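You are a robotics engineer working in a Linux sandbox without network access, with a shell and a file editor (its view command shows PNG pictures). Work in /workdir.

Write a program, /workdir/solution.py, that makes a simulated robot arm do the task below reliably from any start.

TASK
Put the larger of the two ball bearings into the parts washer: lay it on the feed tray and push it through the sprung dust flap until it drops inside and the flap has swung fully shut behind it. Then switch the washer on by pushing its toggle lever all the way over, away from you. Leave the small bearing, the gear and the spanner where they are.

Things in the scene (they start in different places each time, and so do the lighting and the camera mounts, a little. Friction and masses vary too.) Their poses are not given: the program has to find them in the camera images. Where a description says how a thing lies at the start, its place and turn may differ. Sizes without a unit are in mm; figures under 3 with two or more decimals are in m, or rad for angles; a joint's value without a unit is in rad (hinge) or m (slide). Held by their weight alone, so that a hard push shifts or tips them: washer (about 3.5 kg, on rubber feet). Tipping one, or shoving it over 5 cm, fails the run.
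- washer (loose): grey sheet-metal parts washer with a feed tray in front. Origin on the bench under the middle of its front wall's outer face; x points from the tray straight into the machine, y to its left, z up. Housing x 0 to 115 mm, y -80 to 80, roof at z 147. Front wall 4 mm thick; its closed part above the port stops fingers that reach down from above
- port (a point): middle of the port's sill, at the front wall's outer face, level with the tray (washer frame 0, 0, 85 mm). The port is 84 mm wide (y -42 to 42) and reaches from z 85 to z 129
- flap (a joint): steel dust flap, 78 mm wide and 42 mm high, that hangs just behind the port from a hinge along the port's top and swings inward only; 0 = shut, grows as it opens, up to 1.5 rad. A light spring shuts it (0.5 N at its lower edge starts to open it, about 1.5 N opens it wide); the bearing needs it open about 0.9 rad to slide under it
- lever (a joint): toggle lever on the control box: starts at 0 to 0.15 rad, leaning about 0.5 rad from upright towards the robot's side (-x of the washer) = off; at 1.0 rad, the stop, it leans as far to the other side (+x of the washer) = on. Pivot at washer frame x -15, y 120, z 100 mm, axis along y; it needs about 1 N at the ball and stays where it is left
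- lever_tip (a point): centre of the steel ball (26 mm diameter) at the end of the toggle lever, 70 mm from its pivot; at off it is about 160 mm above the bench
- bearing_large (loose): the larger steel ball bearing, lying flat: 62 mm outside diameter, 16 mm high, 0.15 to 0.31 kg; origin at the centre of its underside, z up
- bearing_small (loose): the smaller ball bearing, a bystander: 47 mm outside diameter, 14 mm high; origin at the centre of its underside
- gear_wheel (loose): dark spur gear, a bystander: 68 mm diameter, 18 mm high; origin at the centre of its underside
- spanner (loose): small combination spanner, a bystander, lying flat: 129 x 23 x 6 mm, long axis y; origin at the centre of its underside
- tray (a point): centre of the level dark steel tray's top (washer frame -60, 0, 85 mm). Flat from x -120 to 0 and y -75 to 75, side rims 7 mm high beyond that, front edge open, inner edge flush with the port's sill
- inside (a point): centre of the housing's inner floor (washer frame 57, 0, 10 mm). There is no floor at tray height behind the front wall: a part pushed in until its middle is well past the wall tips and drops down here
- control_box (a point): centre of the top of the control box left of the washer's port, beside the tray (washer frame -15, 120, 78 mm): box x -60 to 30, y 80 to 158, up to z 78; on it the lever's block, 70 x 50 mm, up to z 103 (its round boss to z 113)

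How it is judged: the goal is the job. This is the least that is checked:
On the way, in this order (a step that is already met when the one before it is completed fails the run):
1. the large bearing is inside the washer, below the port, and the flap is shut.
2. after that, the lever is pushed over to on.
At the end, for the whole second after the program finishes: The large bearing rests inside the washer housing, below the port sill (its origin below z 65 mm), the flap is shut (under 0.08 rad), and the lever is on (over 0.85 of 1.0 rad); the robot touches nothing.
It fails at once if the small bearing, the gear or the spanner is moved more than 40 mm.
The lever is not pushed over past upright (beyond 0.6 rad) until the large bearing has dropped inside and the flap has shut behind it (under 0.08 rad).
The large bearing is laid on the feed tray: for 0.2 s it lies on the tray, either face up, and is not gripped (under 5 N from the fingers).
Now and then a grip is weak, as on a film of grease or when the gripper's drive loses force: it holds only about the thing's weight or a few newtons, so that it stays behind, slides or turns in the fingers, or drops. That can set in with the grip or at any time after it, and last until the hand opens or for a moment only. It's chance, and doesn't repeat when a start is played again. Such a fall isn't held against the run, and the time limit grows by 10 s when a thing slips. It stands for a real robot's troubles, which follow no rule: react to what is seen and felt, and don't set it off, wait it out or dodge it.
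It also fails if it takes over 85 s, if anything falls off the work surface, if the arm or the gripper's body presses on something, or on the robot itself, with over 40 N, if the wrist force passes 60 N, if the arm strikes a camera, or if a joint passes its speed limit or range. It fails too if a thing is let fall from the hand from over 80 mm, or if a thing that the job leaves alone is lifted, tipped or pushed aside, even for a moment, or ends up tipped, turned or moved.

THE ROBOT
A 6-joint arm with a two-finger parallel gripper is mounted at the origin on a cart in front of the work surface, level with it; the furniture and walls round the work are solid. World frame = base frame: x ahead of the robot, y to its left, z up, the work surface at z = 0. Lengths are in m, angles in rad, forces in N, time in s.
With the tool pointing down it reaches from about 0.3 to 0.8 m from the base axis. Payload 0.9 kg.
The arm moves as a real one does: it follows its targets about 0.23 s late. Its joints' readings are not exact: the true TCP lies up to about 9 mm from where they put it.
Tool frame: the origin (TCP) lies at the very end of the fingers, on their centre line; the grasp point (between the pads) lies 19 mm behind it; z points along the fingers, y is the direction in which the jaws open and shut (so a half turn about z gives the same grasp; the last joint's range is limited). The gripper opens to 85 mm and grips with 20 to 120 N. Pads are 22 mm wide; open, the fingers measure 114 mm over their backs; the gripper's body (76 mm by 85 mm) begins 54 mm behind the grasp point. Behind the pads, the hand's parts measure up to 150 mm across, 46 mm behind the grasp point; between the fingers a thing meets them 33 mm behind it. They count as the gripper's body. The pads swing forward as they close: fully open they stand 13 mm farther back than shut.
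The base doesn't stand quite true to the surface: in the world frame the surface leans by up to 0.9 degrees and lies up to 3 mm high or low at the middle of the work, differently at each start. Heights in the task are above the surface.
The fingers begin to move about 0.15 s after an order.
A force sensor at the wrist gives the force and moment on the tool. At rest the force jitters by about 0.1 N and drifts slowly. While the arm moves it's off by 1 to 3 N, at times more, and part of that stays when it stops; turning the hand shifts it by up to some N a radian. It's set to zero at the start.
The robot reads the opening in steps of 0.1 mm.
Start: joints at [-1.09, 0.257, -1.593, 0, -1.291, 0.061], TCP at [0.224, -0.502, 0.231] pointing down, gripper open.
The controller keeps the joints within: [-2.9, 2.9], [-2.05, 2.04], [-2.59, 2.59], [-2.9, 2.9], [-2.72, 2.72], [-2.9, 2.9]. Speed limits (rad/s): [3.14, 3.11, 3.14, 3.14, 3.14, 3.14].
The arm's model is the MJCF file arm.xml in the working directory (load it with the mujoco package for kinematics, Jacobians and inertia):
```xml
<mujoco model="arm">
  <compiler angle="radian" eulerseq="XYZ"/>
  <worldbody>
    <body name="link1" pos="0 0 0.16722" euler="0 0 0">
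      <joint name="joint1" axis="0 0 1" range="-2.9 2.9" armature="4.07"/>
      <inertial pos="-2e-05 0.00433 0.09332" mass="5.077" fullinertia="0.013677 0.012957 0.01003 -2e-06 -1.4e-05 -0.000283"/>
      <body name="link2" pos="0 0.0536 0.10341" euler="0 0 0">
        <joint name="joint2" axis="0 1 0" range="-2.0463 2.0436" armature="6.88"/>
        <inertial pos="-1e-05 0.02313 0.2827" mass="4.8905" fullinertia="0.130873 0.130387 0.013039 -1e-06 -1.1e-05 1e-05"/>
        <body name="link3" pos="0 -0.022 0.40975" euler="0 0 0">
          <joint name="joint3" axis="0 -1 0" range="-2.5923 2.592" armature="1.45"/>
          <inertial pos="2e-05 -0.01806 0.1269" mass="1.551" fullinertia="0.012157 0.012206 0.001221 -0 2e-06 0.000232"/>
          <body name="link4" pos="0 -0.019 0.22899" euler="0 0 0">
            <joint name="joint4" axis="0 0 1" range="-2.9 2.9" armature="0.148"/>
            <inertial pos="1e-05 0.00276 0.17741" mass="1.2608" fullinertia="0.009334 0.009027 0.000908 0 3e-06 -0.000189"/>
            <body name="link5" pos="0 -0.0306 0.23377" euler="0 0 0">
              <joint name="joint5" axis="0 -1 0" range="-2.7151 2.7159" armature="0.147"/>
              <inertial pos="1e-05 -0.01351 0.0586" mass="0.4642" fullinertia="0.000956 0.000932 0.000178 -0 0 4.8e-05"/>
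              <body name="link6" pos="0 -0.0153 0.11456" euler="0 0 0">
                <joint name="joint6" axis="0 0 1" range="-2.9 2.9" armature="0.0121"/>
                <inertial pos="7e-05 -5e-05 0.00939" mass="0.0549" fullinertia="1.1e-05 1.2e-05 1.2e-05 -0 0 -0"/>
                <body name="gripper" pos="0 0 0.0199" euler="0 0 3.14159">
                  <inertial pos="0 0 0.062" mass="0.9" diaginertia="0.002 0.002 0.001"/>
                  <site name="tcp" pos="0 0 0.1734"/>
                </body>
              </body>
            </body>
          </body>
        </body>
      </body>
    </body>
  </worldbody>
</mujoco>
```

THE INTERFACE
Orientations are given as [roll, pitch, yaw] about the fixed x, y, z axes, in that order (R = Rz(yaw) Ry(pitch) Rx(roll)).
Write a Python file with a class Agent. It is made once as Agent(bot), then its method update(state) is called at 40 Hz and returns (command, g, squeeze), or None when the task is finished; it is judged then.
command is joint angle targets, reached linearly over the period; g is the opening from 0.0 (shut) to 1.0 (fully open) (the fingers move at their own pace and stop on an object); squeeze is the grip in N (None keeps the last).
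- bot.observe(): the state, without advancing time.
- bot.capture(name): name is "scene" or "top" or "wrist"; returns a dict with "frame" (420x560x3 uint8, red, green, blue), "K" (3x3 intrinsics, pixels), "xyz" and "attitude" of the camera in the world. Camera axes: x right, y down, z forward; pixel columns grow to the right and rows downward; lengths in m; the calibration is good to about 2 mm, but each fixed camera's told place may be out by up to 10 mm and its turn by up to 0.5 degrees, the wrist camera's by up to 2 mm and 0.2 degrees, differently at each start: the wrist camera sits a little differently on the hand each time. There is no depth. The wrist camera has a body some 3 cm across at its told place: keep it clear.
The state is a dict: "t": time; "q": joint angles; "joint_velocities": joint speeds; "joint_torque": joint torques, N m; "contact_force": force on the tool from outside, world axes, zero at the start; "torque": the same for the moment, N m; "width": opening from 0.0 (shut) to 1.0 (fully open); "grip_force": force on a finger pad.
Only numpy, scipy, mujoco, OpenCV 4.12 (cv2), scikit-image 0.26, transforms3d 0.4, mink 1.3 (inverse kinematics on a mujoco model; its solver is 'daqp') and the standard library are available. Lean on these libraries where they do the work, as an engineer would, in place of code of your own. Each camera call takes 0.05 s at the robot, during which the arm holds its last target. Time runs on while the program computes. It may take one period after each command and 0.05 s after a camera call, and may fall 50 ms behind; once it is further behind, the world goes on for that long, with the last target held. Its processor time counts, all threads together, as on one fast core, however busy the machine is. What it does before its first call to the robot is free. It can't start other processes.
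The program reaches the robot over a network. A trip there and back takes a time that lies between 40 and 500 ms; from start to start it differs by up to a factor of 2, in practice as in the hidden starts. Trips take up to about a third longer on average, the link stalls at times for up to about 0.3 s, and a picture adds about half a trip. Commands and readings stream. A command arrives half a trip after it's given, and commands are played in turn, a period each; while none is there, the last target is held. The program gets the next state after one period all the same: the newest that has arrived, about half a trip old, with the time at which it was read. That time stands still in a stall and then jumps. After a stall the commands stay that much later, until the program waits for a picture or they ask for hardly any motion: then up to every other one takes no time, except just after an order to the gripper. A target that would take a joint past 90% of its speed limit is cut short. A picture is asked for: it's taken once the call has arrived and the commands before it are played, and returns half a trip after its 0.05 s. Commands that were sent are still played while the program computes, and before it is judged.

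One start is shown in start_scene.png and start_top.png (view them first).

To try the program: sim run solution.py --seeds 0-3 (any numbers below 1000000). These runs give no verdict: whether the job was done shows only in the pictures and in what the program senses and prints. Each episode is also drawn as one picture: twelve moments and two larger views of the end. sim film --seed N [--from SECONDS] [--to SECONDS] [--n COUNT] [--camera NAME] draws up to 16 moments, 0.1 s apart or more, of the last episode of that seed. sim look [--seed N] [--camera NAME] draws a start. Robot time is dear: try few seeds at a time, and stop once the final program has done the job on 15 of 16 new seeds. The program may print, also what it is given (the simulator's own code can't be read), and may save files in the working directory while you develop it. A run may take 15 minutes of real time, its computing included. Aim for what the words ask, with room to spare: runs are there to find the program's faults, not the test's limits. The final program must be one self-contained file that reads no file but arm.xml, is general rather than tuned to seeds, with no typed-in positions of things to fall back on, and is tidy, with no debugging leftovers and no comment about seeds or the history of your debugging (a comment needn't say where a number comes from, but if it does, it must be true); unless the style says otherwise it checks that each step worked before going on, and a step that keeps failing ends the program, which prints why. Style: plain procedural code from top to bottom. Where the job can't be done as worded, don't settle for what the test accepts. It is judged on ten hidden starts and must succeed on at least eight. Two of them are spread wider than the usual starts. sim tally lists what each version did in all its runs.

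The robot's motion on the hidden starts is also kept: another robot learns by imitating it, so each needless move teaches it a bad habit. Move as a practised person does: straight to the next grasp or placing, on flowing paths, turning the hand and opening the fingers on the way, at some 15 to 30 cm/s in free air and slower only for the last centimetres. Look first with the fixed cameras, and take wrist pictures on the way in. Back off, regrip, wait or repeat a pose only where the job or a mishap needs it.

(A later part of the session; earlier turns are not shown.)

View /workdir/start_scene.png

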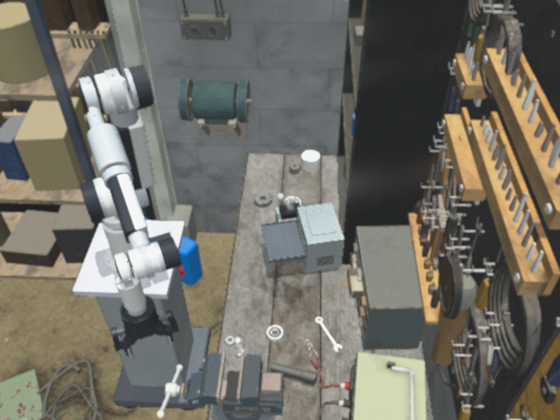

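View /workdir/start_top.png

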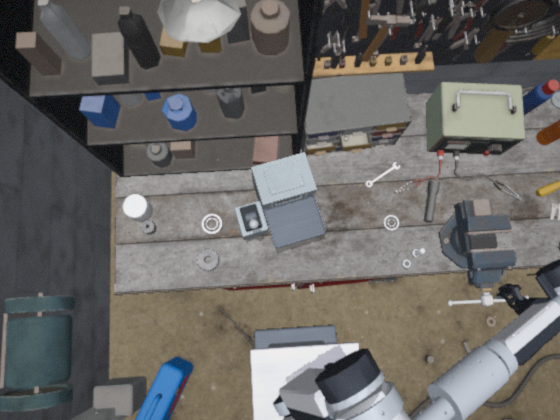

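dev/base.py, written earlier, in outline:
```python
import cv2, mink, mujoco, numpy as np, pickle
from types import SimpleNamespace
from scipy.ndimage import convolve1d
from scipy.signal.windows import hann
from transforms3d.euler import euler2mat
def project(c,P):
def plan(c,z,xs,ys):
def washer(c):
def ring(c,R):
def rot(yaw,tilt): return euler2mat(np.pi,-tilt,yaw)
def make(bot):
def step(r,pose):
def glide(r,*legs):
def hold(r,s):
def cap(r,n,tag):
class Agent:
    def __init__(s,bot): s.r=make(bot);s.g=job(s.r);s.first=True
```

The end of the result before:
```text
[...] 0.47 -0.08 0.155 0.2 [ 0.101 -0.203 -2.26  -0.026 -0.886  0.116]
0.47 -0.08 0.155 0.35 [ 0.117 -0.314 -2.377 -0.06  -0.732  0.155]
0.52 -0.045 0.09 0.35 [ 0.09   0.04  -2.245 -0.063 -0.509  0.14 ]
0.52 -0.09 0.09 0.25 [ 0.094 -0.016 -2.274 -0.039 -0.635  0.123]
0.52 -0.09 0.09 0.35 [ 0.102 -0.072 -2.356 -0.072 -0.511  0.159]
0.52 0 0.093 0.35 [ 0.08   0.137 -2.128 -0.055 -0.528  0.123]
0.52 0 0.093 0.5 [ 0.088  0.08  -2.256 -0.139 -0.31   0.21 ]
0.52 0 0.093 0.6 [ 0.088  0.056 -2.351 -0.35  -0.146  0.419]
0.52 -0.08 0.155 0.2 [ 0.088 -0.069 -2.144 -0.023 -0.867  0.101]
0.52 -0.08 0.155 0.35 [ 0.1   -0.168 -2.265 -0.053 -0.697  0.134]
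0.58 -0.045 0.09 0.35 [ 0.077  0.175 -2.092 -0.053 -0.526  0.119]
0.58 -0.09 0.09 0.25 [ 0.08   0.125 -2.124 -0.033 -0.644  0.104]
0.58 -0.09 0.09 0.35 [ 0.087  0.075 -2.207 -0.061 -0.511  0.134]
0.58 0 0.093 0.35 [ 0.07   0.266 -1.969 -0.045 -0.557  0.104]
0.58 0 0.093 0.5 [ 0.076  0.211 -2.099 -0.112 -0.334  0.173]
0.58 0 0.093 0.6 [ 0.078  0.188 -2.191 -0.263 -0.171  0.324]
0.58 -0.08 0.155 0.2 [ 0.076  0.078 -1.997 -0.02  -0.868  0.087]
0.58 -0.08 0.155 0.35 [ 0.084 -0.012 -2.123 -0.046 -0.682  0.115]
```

```bash
cd /workdir; python - <<'E'
import pickle,cv2,numpy as np
a=pickle.load(open('data/ex_297691.pkl','rb'))[1];b=pickle.load(open('data/ex_285803.pkl','rb'))[1]
up=lambda f,k:cv2.resize(f[...,::-1],None,fx=k,fy=k,interpolation=cv2.INTER_CUBIC)
cv2.imwrite('pics/z.png',np.vstack([up(a[5][1]['frame'][60:300],3),up(b[5][1]['frame'][80:320],3)]))
cv2.imwrite('pics/z2.png',np.hstack([up(a[3][1]['frame'][180:330,250:400],5),up(b[3][1]['frame'][200:350,230:380],5)]))
E
```

View /workdir/pics/z.png

View /workdir/pics/z2.png

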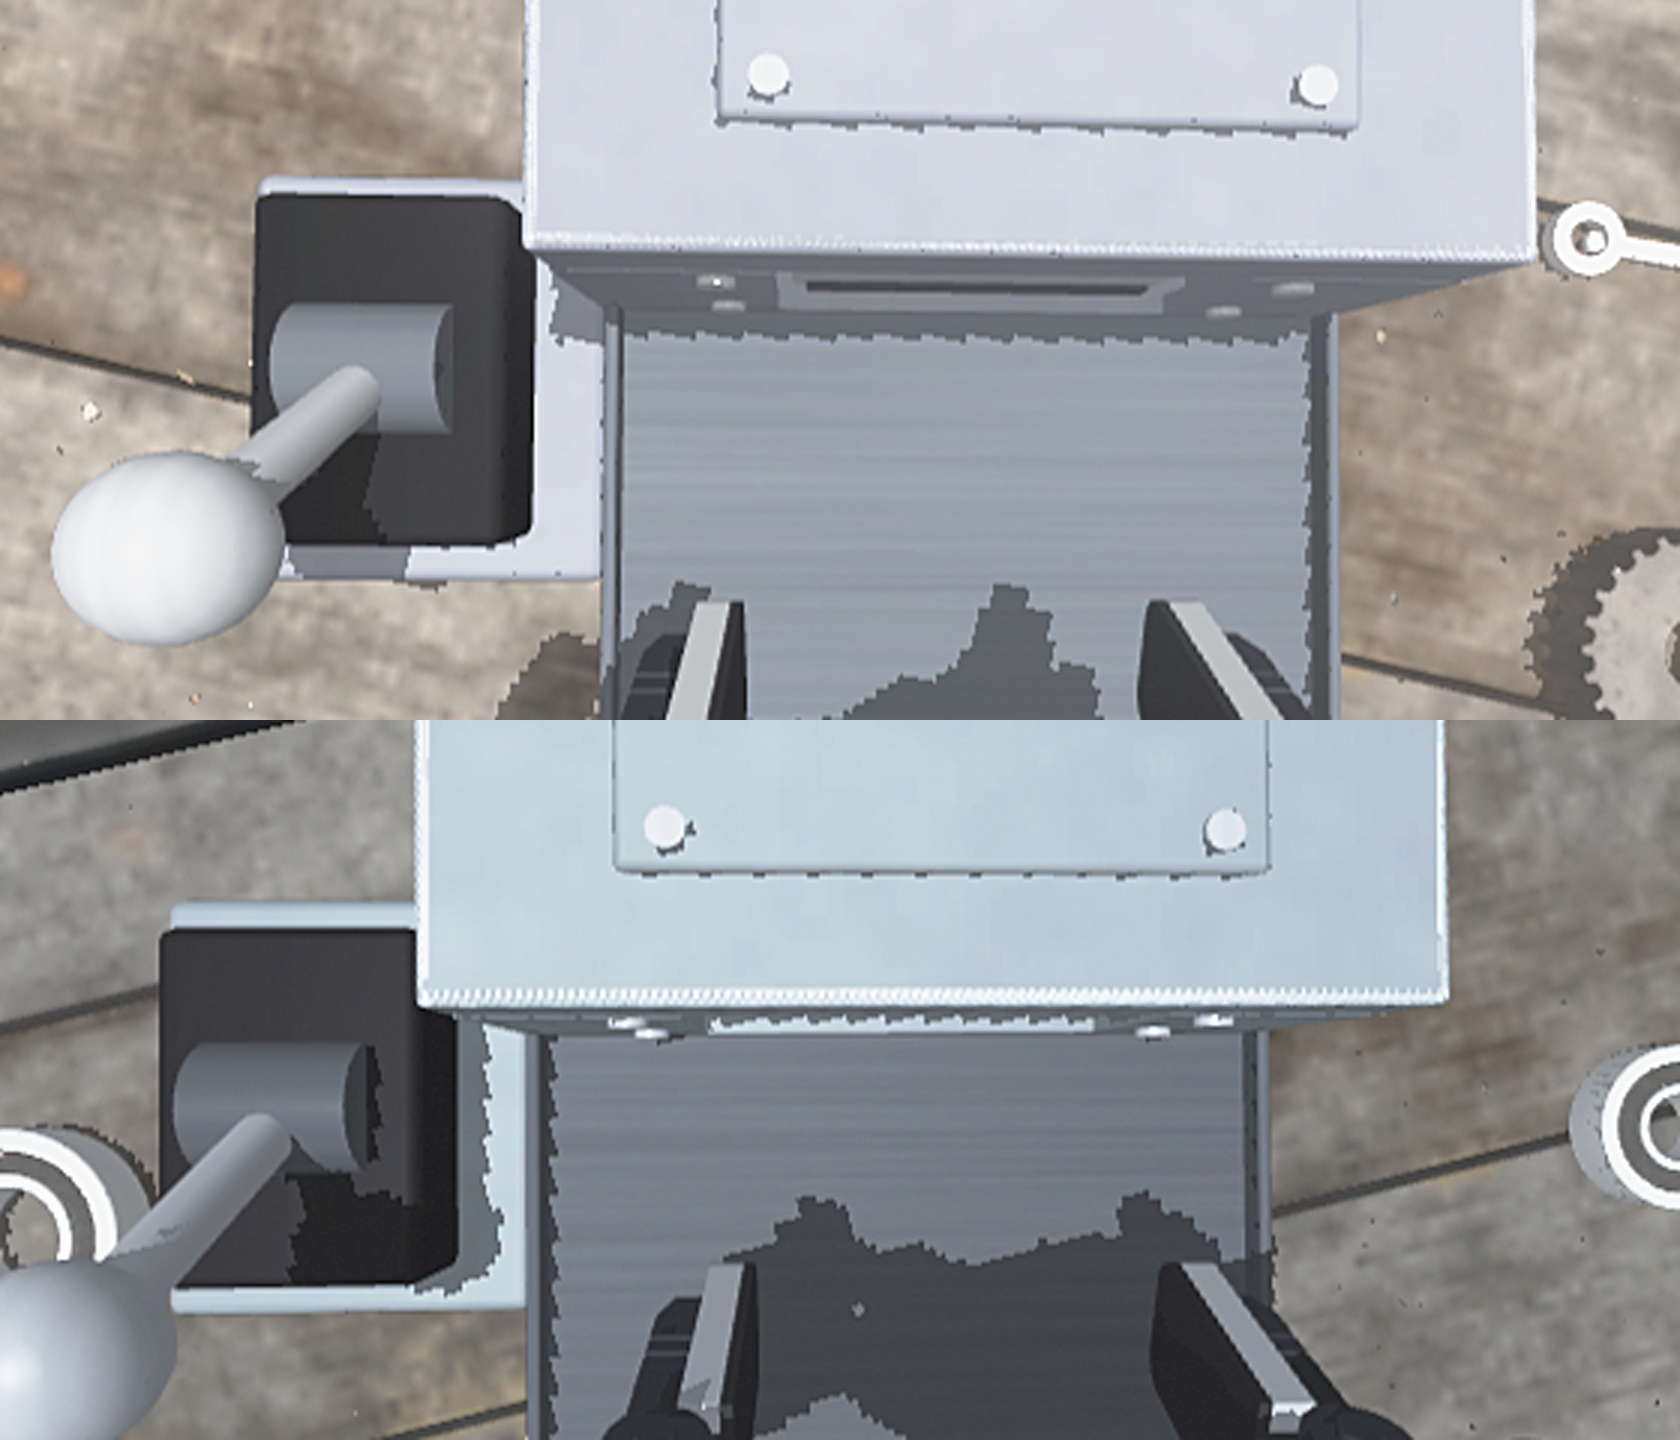

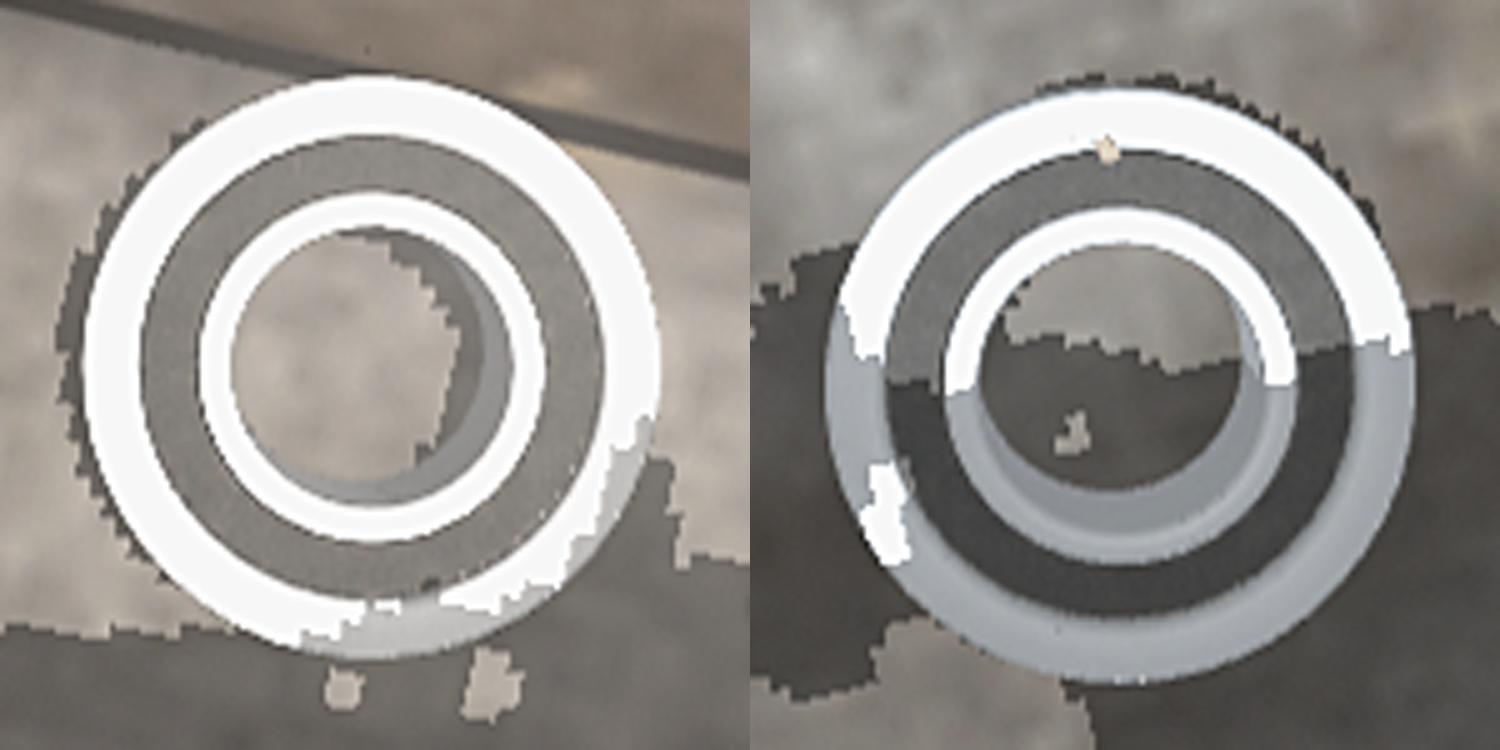

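```bash
cd /workdir; cat > dev/fit.py <<'E'
from base import *
from scipy.optimize import least_squares
def place(pose,P): return P@euler2mat(*pose[3:6]).T+pose[:3]
def lines(segs):
    P=[];N=[];S=[];I=[]
    for k,(a,b,nrm,sg) in enumerate(segs):
        n=int(np.linalg.norm(np.subtract(a,b))/4);P.append(np.linspace(a,b,n)/1e3);N+=[nrm]*n;S+=[sg]*n;I+=[k]*n
    return np.vstack(P),np.array(N,float),np.array(S),np.array(I)
X,Y=np.array([1,0,0]),np.array([0,1,0])
WE=lines([((0,-75,146),(0,75,146),-X,0),((115,-75,146),(115,75,146),X,0),((4,80,146),(111,80,146),Y,0),((4,-80,146),(111,-80,146),-Y,0),
 ((-120,-72,85),(-120,72,85),-X,0),((-116,79,91),(-5,79,91),Y,0),((-116,-79,91),(-5,-79,91),-Y,0),
 ((-60,85,77),(-60,153,77),-X,0),((30,100,77),(30,153,77),X,0),((-55,158,77),(25,158,77),Y,0),
 ((-50,99,102),(-50,141,102),-X,1),((20,99,102),(20,141,102),X,1),((-46,145,102),(16,145,102),Y,1)])
a=np.linspace(0,2*np.pi,48,endpoint=False);U=np.c_[np.cos(a),np.sin(a),0*a]
BE=(np.vstack([U*r+[0,0,.0157] for r in(.031,.025,.0186,.015)]),np.tile(U,(4,1)),np.repeat([-1,1,-1,1],48),np.repeat(range(4),48))
def fit(c,E,pose,sig,reaches):
    P,N,S,I=E;img=np.log(c['frame'].astype('f4')+30);p0=np.array(pose,float);sig=np.array(sig);pose=p0.copy()
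    Tn=np.cross([0,0,1],N)
    for reach in reaches:
        uv=project(c,place(pose,P));t=project(c,place(pose,P+Tn*1e-3))-uv;t/=np.linalg.norm(t,axis=1)[:,None]
        n=np.c_[-t[:,1],t[:,0]];n*=np.sign(((project(c,place(pose,P+N*1e-3))-uv)*n).sum(1))[:,None]
        s=np.arange(-reach-.75,reach+.76,.25)
        prof=sum(cv2.remap(img,(uv[:,None]+n[:,None]*s[:,None]+k*t[:,None]).astype('f4'),None,cv2.INTER_LINEAR,borderMode=cv2.BORDER_REPLICATE) for k in(-1.5,0,1.5))/3
        g=prof[:,6:]-prof[:,:-6];s=s[3:-3]
        g=np.where(S[:,None]==0,np.linalg.norm(g,axis=2)/3**.5,g.mean(2)*S[:,None])
        k=(g*(1-.5*(s/reach)**2)).argmax(1);pk=g[np.arange(len(k)),k]
        w=np.clip(g-.6*pk[:,None],0,None)*(np.abs(s-s[k][:,None])<=1.5);off=(w*s).sum(1)/(w.sum(1)+1e-9)
        vis=(uv>2).all(1)&(uv<(557,417)).all(1);ok=vis&(pk>.05)
        tgt=uv+n*off[:,None]
        res=lambda p:((project(c,place(p,P))-tgt)*n).sum(1)
        r=least_squares(lambda d:np.r_[res(p0+d*sig)[ok],d*.7],(pose-p0)/sig,loss='cauchy',f_scale=max(.6,reach/4),max_nfev=8)
        pose=p0+r.x*sig
    e=res(pose)
    return pose,(ok&(np.abs(e)<1)).sum()/vis.sum(),[round(float(np.median(-e[ok&(I==i)])),1) if (ok&(I==i)).sum()>3 else None for i in range(I.max()+1)]
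def snap(c,E,pose,span=.02,zs=(-.008,-.004,0,.004,.008)):
    P,N,S,I=E;g=cv2.GaussianBlur(np.log(c['frame'].astype('f4').mean(2)+30),(0,0),2)
    G=np.dstack([cv2.Sobel(g,-1,1,0),cv2.Sobel(g,-1,0,1)])
    o=np.arange(-span,span+1e-6,.002);D=np.stack(np.meshgrid(o,o,zs),-1).reshape(-1,3)
    W=place(pose,P);n=project(c,place(pose,P+N*1e-3))-project(c,W);n/=np.linalg.norm(n,axis=1)[:,None]
    v=cv2.remap(G,project(c,W+D[:,None]).astype('f4'),None,cv2.INTER_LINEAR)
    a=(v*n).sum(2);a=np.where(S==0,np.abs(a),a*S)
    return np.r_[pose[:3]+D[np.minimum(a,.5).sum(1).argmax()],pose[3:]]
if __name__=='__main__':
  import time
  np.set_printoptions(precision=1,suppress=True,linewidth=170)
  for f in('data/ex_297691.pkl','data/ex_285803.pkl'):
    pics=pickle.load(open(f,'rb'))[1];top=pics[0][1]
    _,x,y,ya=washer(top);w,q,e=fit(top,WE,[x,y,0,0,0,ya],[.01,.01,.0005,.001,.001,.1],(3,2,1.5));print('top',w*1e3,q,e)
    b=np.r_[ring(top,.031)[:2],0,0,0,0];print(b*1e3)
    for tag,c,s in pics:
        t=time.process_time()
        if tag[0]=='b':
            p,q,e=fit(c,BE,snap(c,BE,b,zs=[0]),[.01,.01,.01,.002,.002,.002],(4,2,2));print(tag,p*1e3,q,e,time.process_time()-t)
        if tag[0] in'wl':
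            p,q,e=fit(c,WE,snap(c,WE,w),[.01,.01,.01,.01,.01,.03],(6,3,2,2));print(tag,p*1e3,q,e,time.process_time()-t)
E
python dev/fit.py
```

```text
top [539.9 -72.3  -0.2   0.5  -0.2 216.3] 0.9036544850498339 [0.1, 0.0, -0.5, 0.1, -0.2, -0.3, -1.1, 0.0, -0.0, -0.0, 0.8, -0.6, 0.5]
[448. 256.   0.   0.   0.   0.]
b0 [455.1 251.5   4.9   0.1  -0.1   0. ] 1.0 [0.0, -0.1, -0.0, 0.0] 0.03183870799999999
b1 [455.  251.6   4.9   0.1  -0.   -0. ] 1.0 [0.1, -0.1, -0.0, 0.1] 0.03406517499999984
b2 [454.8 251.6   5.    0.2   0.   -0. ] 1.0 [0.0, -0.1, -0.1, 0.1] 0.02839025900000003
w0 [549.8 -79.4   2.   24.4  11.5 231.8] 0.74 [-0.1, None, -0.2, 0.3, -0.1, 0.2, -1.8, 0.2, -0.5, -0.3, -0.0, -0.5, 0.8] 0.13058058399999983
w1 [550.1 -78.4   2.5  32.4   7.4 233.8] 0.7078189300411523 [-0.1, None, -0.0, 0.2, 0.0, -0.2, -1.8, -0.3, -1.1, 0.8, -0.3, -1.0, -0.2] 0.09248477700000013
w2 [550.1 -82.9   8.   10.5  -9.7 219. ] 0.49377593360995853 [-0.0, None, -0.6, 0.2, -0.8, 0.6, 1.5, -0.2, -0.0, 0.4, 2.0, -2.0, -0.1] 0.0900060170000001
l [554.8 -78.5   9.8   9.2 -34.9 239.6] 0.7267080745341615 [0.6, None, None, None, -0.1, -0.3, None, -0.4, 0.0, 0.2, None, -1.8, 1.6] 0.1002271269999997
top [ 565.5  -63.7    0.2    0.5   -0.1 -254.2] 0.9368770764119602 [0.1, 0.4, -0.3, 0.8, -0.0, 0.8, -0.4, -0.1, -1.3, 0.5, 1.0, -0.5, -0.3]
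[575.5 188.5   0.    0.    0.    0. ]
b0 [570.8 195.    8.    0.1  -0.    0. ] 0.9947916666666666 [0.1, -0.4, 0.1, 0.1] 0.026245439999999842
b1 [570.7 195.    8.2   0.1  -0.1   0. ] 0.9739583333333334 [0.1, -0.3, 0.0, 0.1] 0.027703016000000247
b2 [570.5 195.    8.3   0.3  -0.2   0. ] 0.8333333333333334 [0.1, -0.4, 0.0, 0.4] 0.027047577000000267
w0 [ 566.2  -55.     4.6   45.4   -6.5 -232.9] 0.7470817120622568 [-0.0, None, 0.3, 0.1, 0.1, -0.3, -1.3, -0.4, -1.2, 0.3, -0.3, -0.7, -0.0] 0.08278368800000013
w1 [ 560.1  -54.5    4.8   27.4   19.6 -260.6] 0.4541832669322709 [-0.4, None, 0.4, 0.1, 0.5, -1.7, -1.1, -1.4, -0.2, 0.0, 0.1, -0.4, 0.5] 0.09376268300000001
w2 [ 563.8  -52.2    8.9   16.8   -1.1 -243.6] 0.46859903381642515 [-0.0, None, -0.6, 0.4, None, 1.6, -0.4, -1.3, -0.1, 1.7, 0.3, -1.4, None] 0.09972563799999978
l [ 566.9  -54.5    7.1   41.5  -15.3 -227.4] 0.815028901734104 [0.2, None, 0.0, None, -0.2, -0.4, None, -1.2, -0.2, 0.2, 1.5, -1.1, 0.5] 0.09643957099999989
```

```bash
cd /workdir; cat > dev/ba.py <<'E'
from fit import *
np.set_printoptions(precision=1,suppress=True,linewidth=170)
P0,N,S,I=WE
def meas(c,P,pose,reach):
    img=np.log(c['frame'].astype('f4')+30);Tn=np.cross([0,0,1],N)
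    uv=project(c,place(pose,P));t=project(c,place(pose,P+Tn*1e-3))-uv;t/=np.linalg.norm(t,axis=1)[:,None]
    n=np.c_[-t[:,1],t[:,0]];n*=np.sign(((project(c,place(pose,P+N*1e-3))-uv)*n).sum(1))[:,None]
    s=np.arange(-reach-.75,reach+.76,.25)
    prof=sum(cv2.remap(img,(uv[:,None]+n[:,None]*s[:,None]+k*t[:,None]).astype('f4'),None,cv2.INTER_LINEAR,borderMode=cv2.BORDER_REPLICATE) for k in(-1.5,0,1.5))/3
    g=prof[:,6:]-prof[:,:-6];s=s[3:-3]
    g=np.where(S[:,None]==0,np.linalg.norm(g,axis=2)/3**.5,g.mean(2)*S[:,None])
    k=(g*(1-.5*(s/reach)**2)).argmax(1);pk=g[np.arange(len(k)),k]
    w=np.clip(g-.6*pk[:,None],0,None)*(np.abs(s-s[k][:,None])<=1.5);off=(w*s).sum(1)/(w.sum(1)+1e-9)
    return uv+n*off[:,None],n,(uv>2).all(1)&(uv<(557,417)).all(1)&(pk>.08)
views=[];poses=[np.array([.5505,-.080,.005,.01,0,.228]),np.array([.564,-.054,.007,.015,0,-.243])]
for k,f in enumerate(('data/ex_297691.pkl','data/ex_285803.pkl')):
    views+=[(k,c) for tag,c,s in pickle.load(open(f,'rb'))[1] if tag[0] in 'wl']
x=np.r_[poses[0],poses[1],np.zeros(26),0,0]
def model(x): return P0+N*x[12:25][I][:,None]+np.array([0,0,1])*x[25:38][I][:,None]
def dist(c,uv,x):
    K=np.array(c['K']);d=(uv-K[:2,2])/K[0,0];return K[:2,2]+K[0,0]*d*(1+x[38]+x[39]*(d**2).sum(1,keepdims=True))
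sg=np.r_[[.003]*13,[.002]*13,.005,.02];sg[[0,2,3]]=.0003;sg[13+4]=.0003
for reach in(8,6,4,3,3):
    M=[meas(c,model(x),x[6*k:6*k+6],reach) for k,c in views]
    def R(x): return [((dist(c,project(c,place(x[6*k:6*k+6],model(x))),x)-t)*n).sum(1) for (k,c),(t,n,ok) in zip(views,M)]
    x=least_squares(lambda x:np.r_[np.concatenate([r[m[2]] for r,m in zip(R(x),M)]),x[12:]/sg*.6],x,loss='cauchy',f_scale=reach/5,x_scale=.01).x
    print(x[:12]*1e3,'\n',x[12:25]*1e3,'\n',x[25:38]*1e3,x[38:]*1e3)
ims=[]
for (k,c),r,m in zip(views,R(x),M):
    print([round(float(np.median(r[m[2]&(I==i)])),1) if (m[2]&(I==i)).sum()>3 else None for i in range(13)])
    im=cv2.resize(c['frame'][...,::-1],None,fx=1.6,fy=1.6)
    for u in project(c,place(x[6*k:6*k+6],model(x))): cv2.circle(im,tuple(np.rint((u+.5)*1.6-.5).astype(int)),1,(0,0,255),-1)
    ims.append(im)
cv2.imwrite('pics/z.png',np.vstack([np.hstack([ims[1],ims[2]]),np.hstack([ims[5],ims[7]])]))
E
python dev/ba.py
```

View /workdir/pics/z.png

```text
[ 548.7  -78.     0.5   37.2   17.9  233.1  565.2  -53.5    3.2   50.6    2.4 -232.4] 
 [ 0.1  0.   0.2  2.7 -1.  -0.7 -8.  -0.8 -9.6  0.3  0.6 -0.1  1.1] 
 [  0.2  -0.   -0.3  -3.4   0.2  -0.6  10.2  -1.3  21.8  -1.2 -10.   -1.5  -4.2] [ 4.2 20.4]
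[ 549.3  -78.    -0.3   36.3   12.2  232.7  565.7  -53.8    2.    50.5   -2.1 -232.2] 
 [ -0.    0.    0.1   2.4  -0.6  -0.8  -2.2  -0.7 -10.1   0.5   0.7  -0.2   1.2] 
 [  1.    0.    0.2  -2.7   0.2  -0.5  -1.9  -0.6  23.7  -1.7 -10.   -1.   -3.6] [ 8.8 13.8]
[ 549.3  -77.9   -0.8   36.5   11.7  233.1  565.5  -53.9    1.4   48.6   -1.  -232.3] 
 [ -0.   -0.    0.    2.8  -0.7  -0.7  -2.9  -0.8 -10.1   0.6   0.7  -0.1   1.1] 
 [  1.5  -0.    0.4  -2.9   0.1  -0.3  -0.6  -0.5  24.1  -3.  -10.   -0.8  -3.4] [12.8  7.9]
[ 549.6  -78.    -1.2   34.7    9.8  232.8  565.7  -54.1    0.9   47.6   -2.3 -232.6] 
 [ -0.    0.    0.    3.4  -0.5  -0.7  -3.5  -0.7 -10.2   0.7   0.7  -0.2   1.2] 
 [ 1.8 -0.   0.5 -4.2  0.  -0.4  0.4 -0.2 24.4 -3.4 -9.7 -0.4 -3.4] [16.2  0.9]
[ 549.5  -78.    -1.1   34.9   10.2  233.2  565.7  -53.9    0.9   48.5   -1.9 -232.2] 
 [ -0.    0.   -0.1  -0.   -0.5  -0.7  -4.1  -0.7 -10.1   0.6   0.7  -0.1   1.2] 
 [ 1.8 -0.   0.6 -0.1  0.  -0.5  1.4 -0.4 24.2 -4.3 -9.8 -0.5 -3.8] [16.1 -0.9]
[-0.1, None, 0.5, -0.8, 0.1, -0.1, -0.1, 0.5, 0.2, 0.9, 0.4, 0.2, 0.1]
[0.1, None, -0.1, 0.7, -0.0, -0.4, -0.1, 0.2, 0.0, 0.5, 0.3, 0.1, -0.2]
[-0.2, None, -0.3, None, 3.5, -0.3, -0.0, -0.2, 0.0, -0.4, -0.2, 0.1, -0.1]
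[0.3, None, 0.1, None, 0.8, 0.2, None, 0.8, -0.2, 0.2, -0.3, -0.5, -0.8]
[0.2, None, 0.4, 0.3, 0.1, 0.2, 3.3, 0.2, -0.2, -0.4, -0.3, -0.2, 0.1]
[-0.2, None, -0.4, -0.3, -0.1, 0.1, 3.7, -0.1, -0.1, 0.6, -0.8, -0.1, None]
[0.3, None, 1.5, -0.3, None, 3.5, 0.3, -0.2, -0.1, None, 1.4, -0.0, None]
[-0.3, None, -0.1, None, -0.4, -0.2, None, -0.2, 0.0, -0.3, 0.2, 0.1, 0.4]
```

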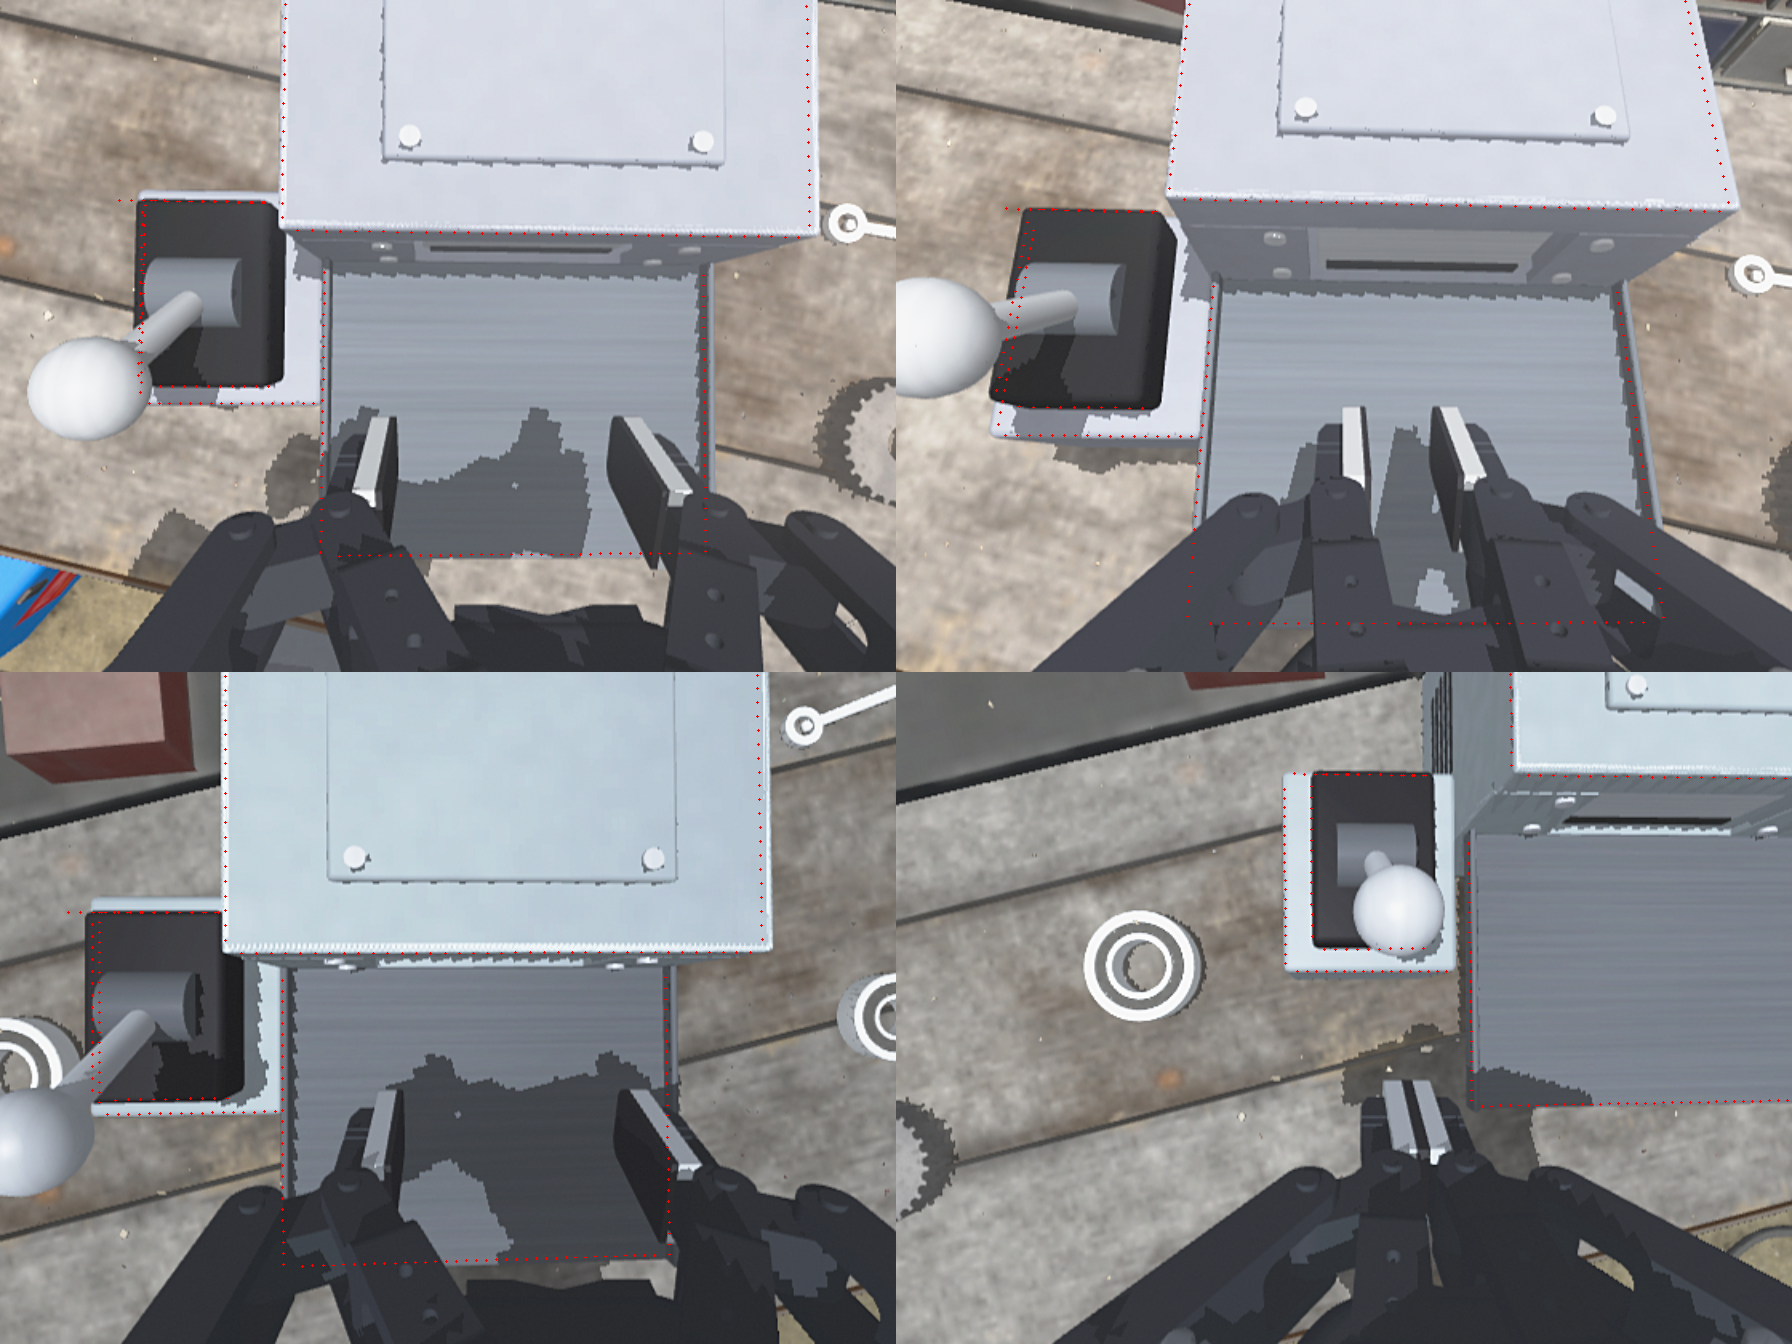

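```bash
cd /workdir; python - <<'E'
s=open('dev/ba.py').read()
s=s.replace("&(pk>.08)","&(pk>.08)&(I!=8)&(I!=9)")
s=s.replace("np.array([.5505,-.080,.005,.01,0,.228]),np.array([.564,-.054,.007,.015,0,-.243])","np.array([.550,-.0785,.001,.015,0.005,.233]),np.array([.565,-.055,.004,.025,0,-.235])")
s=s.replace(".005,.02]",".0001,.0001]").replace("[.003]*13,[.002]*13","[.001]*13,[.0005]*13").replace("sg[[0,2,3]]=.0003;","").replace("(8,6,4,3,3)","(10,8,6,5,4,3,3)")
s=s.replace("x=np.r_[poses[0],poses[1],np.zeros(26),0,0]","x=np.r_[poses[0],poses[1],np.zeros(26),0,0];x[17:19]=-.001")
open('dev/ba.py','w').write(s)
E
python dev/ba.py | tail -14
```

View /workdir/pics/z.png

```text
[ 549.9  -77.9   -0.5   33.2    7.   232.4  566.2  -53.8    1.8   47.8   -6.9 -233.2] 
 [-0.4 -0.  -0.3  2.4 -0.1 -2.6 -1.4  0.1  0.   0.   0.9  0.2  0.9] 
 [ 1.9 -0.   2.7  0.3  3.  -2.6 -0.3  0.   0.   0.  -6.8 -0.4  0.1] [0. 0.]
[ 549.9  -77.9   -0.5   33.4    7.   232.4  566.2  -53.8    1.8   48.    -6.9 -233.2] 
 [-0.4 -0.  -0.3  2.4 -0.2 -2.7 -1.4  0.1 -0.   0.   0.9  0.2  0.8] 
 [ 1.9  0.   2.6  0.3  3.  -2.6 -0.3  0.   0.  -0.  -6.8 -0.4  0. ] [0. 0.]
[-0.0, None, 0.2, 0.4, 0.0, 0.3, 0.1, 0.2, None, None, 0.3, 0.0, 0.3]
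[0.1, None, -0.1, -0.2, -0.0, 0.0, 0.1, 0.4, None, None, 0.3, -0.1, -0.3]
[-0.2, None, -0.0, -0.2, 1.1, -0.1, -0.0, -0.3, None, None, -1.5, 0.2, -0.1]
[2.6, None, 0.1, None, 0.9, 0.2, None, 2.1, None, None, -0.2, -2.8, -1.2]
[0.1, None, 0.4, 0.1, 0.2, 0.3, -0.2, 0.1, None, None, -0.2, -0.1, 0.6]
[-0.2, None, 0.0, -0.7, -0.0, 0.0, -0.3, -0.0, None, None, -0.6, 0.1, 0.0]
[-0.1, None, -1.8, 1.2, None, -2.0, 1.1, -0.5, None, None, 0.3, 0.6, -2.1]
[0.8, None, -0.5, None, -0.2, -0.5, None, 0.8, None, None, 0.3, -0.9, 0.2]
```

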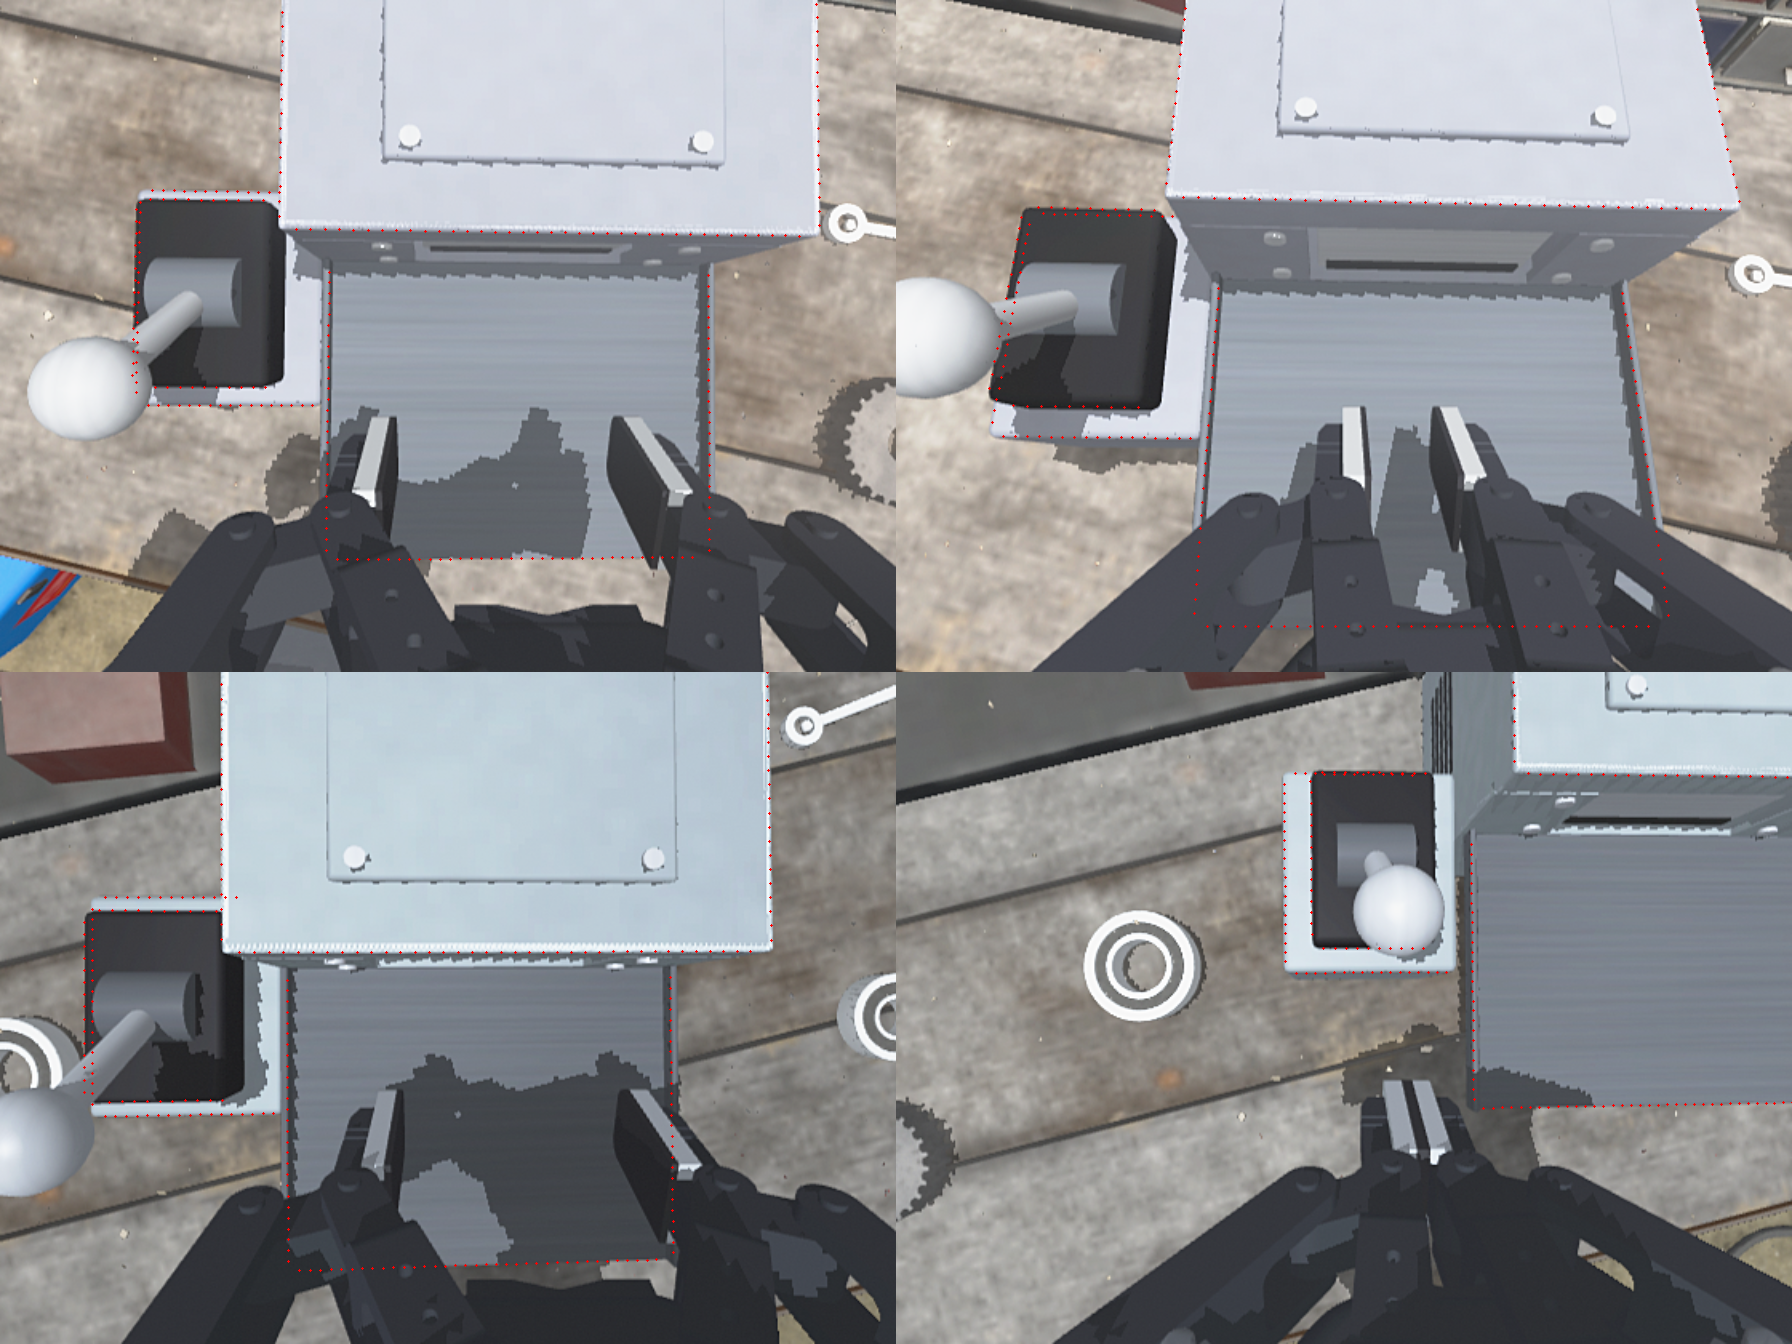

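```bash
cd /workdir; cat > dev/t3.py <<'E'
from base import *
np.set_printoptions(precision=2,suppress=True,linewidth=170)
a=pickle.load(open('data/ex_297691.pkl','rb'))[1];b=pickle.load(open('data/ex_285803.pkl','rb'))[1]
def trace(c,p,q,mode,R=6):
    g=cv2.GaussianBlur(c['frame'].astype('f4').mean(2),(0,0),.8);P=np.linspace(p,q,200);t=np.subtract(q,p)/np.linalg.norm(np.subtract(q,p));n=np.array([-t[1],t[0]])
    s=np.arange(-R,R,.1);pr=cv2.remap(g,(P[:,None]+s[:,None]*n).astype('f4'),None,cv2.INTER_CUBIC)
    o=s[pr.argmin(1)] if mode=='d' else s[5:-5][np.abs(pr[:,10:]-pr[:,:-10]).argmax(1)]
    o=np.median(o.reshape(10,20),1);u=np.linspace(-1,1,10);print(o-np.polyval(np.polyfit(u,o,1),u),'ends',np.array(p)+n*o[0],np.array(q)+n*o[-1])
trace(a[1][1],(2,131),(557,257),'d');trace(a[3][1],(2,122),(557,246),'d');trace(b[1][1],(2,155),(490,32),'d');trace(b[2][1],(2,133),(500,8),'d');trace(b[3][1],(2,108),(430,2),'d')
trace(a[5][1],(180,142),(505,147),'e',4);trace(b[5][1],(145,175),(478,173),'e',4)
for p in a[4:7]+b[4:7]: print(p[0],p[1]['attitude'],p[1]['xyz'],euler2mat(*p[1]['attitude'])[2])
cv2.imwrite('pics/z.png',np.vstack([cv2.resize(x[5][1]['frame'][300:380,160:460,::-1],None,fx=5,fy=5,interpolation=cv2.INTER_CUBIC) for x in(a,b)]))
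E
python dev/t3.py
```

View /workdir/pics/z.png

```text
[ 0.32 -0.11 -0.08  0.05  0.08 -0.44 -0.16 -0.03  0.15  0.22] ends [  2.43 129.1 ] [557.11 256.51]
[ 0.29 -0.28 -0.2   0.37  0.1  -0.02 -0.49 -0.02 -0.09  0.34] ends [  2.32 120.58] [556.08 250.1 ]
[-0.01 -0.04 -0.07  0.1   0.02  0.05  0.02  0.04 -0.09 -0.02] ends [  2.09 155.34] [490.26  33.02]
[-0.13 -0.11  0.11  0.13  0.05  0.13 -0.05 -0.03 -0.06 -0.04] ends [  2.66 135.62] [501.07  12.27]
[-2.23  0.79  0.57  0.54  0.61  0.49  0.41  0.18 -0.09 -1.27] ends [  1.66 106.64] [430.28   3.12]
[-0.03  0.06 -0.05  0.14 -0.17  0.01  0.    0.09 -0.02 -0.03] ends [179.99 142.4 ] [505.01 146.6 ]
[ 0.01  0.02  0.12 -0.08 -0.08 -0.08  0.02  0.02  0.02  0.03] ends [145.  175.3] [478.01 174.2 ]
w0 [-3.12 -0.   -1.33] [ 0.52 -0.06  0.32] [ 0.   -0.02 -1.  ]
w1 [-3.12  0.   -1.33] [ 0.52 -0.06  0.3 ] [-0.   -0.02 -1.  ]
w2 [-2.87  0.   -1.33] [ 0.48 -0.07  0.28] [-0.   -0.26 -0.96]
w0 [-3.12  0.   -1.81] [ 0.55 -0.04  0.33] [-0.   -0.02 -1.  ]
w1 [-3.12  0.   -1.81] [ 0.55 -0.04  0.3 ] [-0.   -0.02 -1.  ]
w2 [-2.87 -0.   -1.81] [ 0.51 -0.03  0.28] [ 0.   -0.26 -0.96]
```

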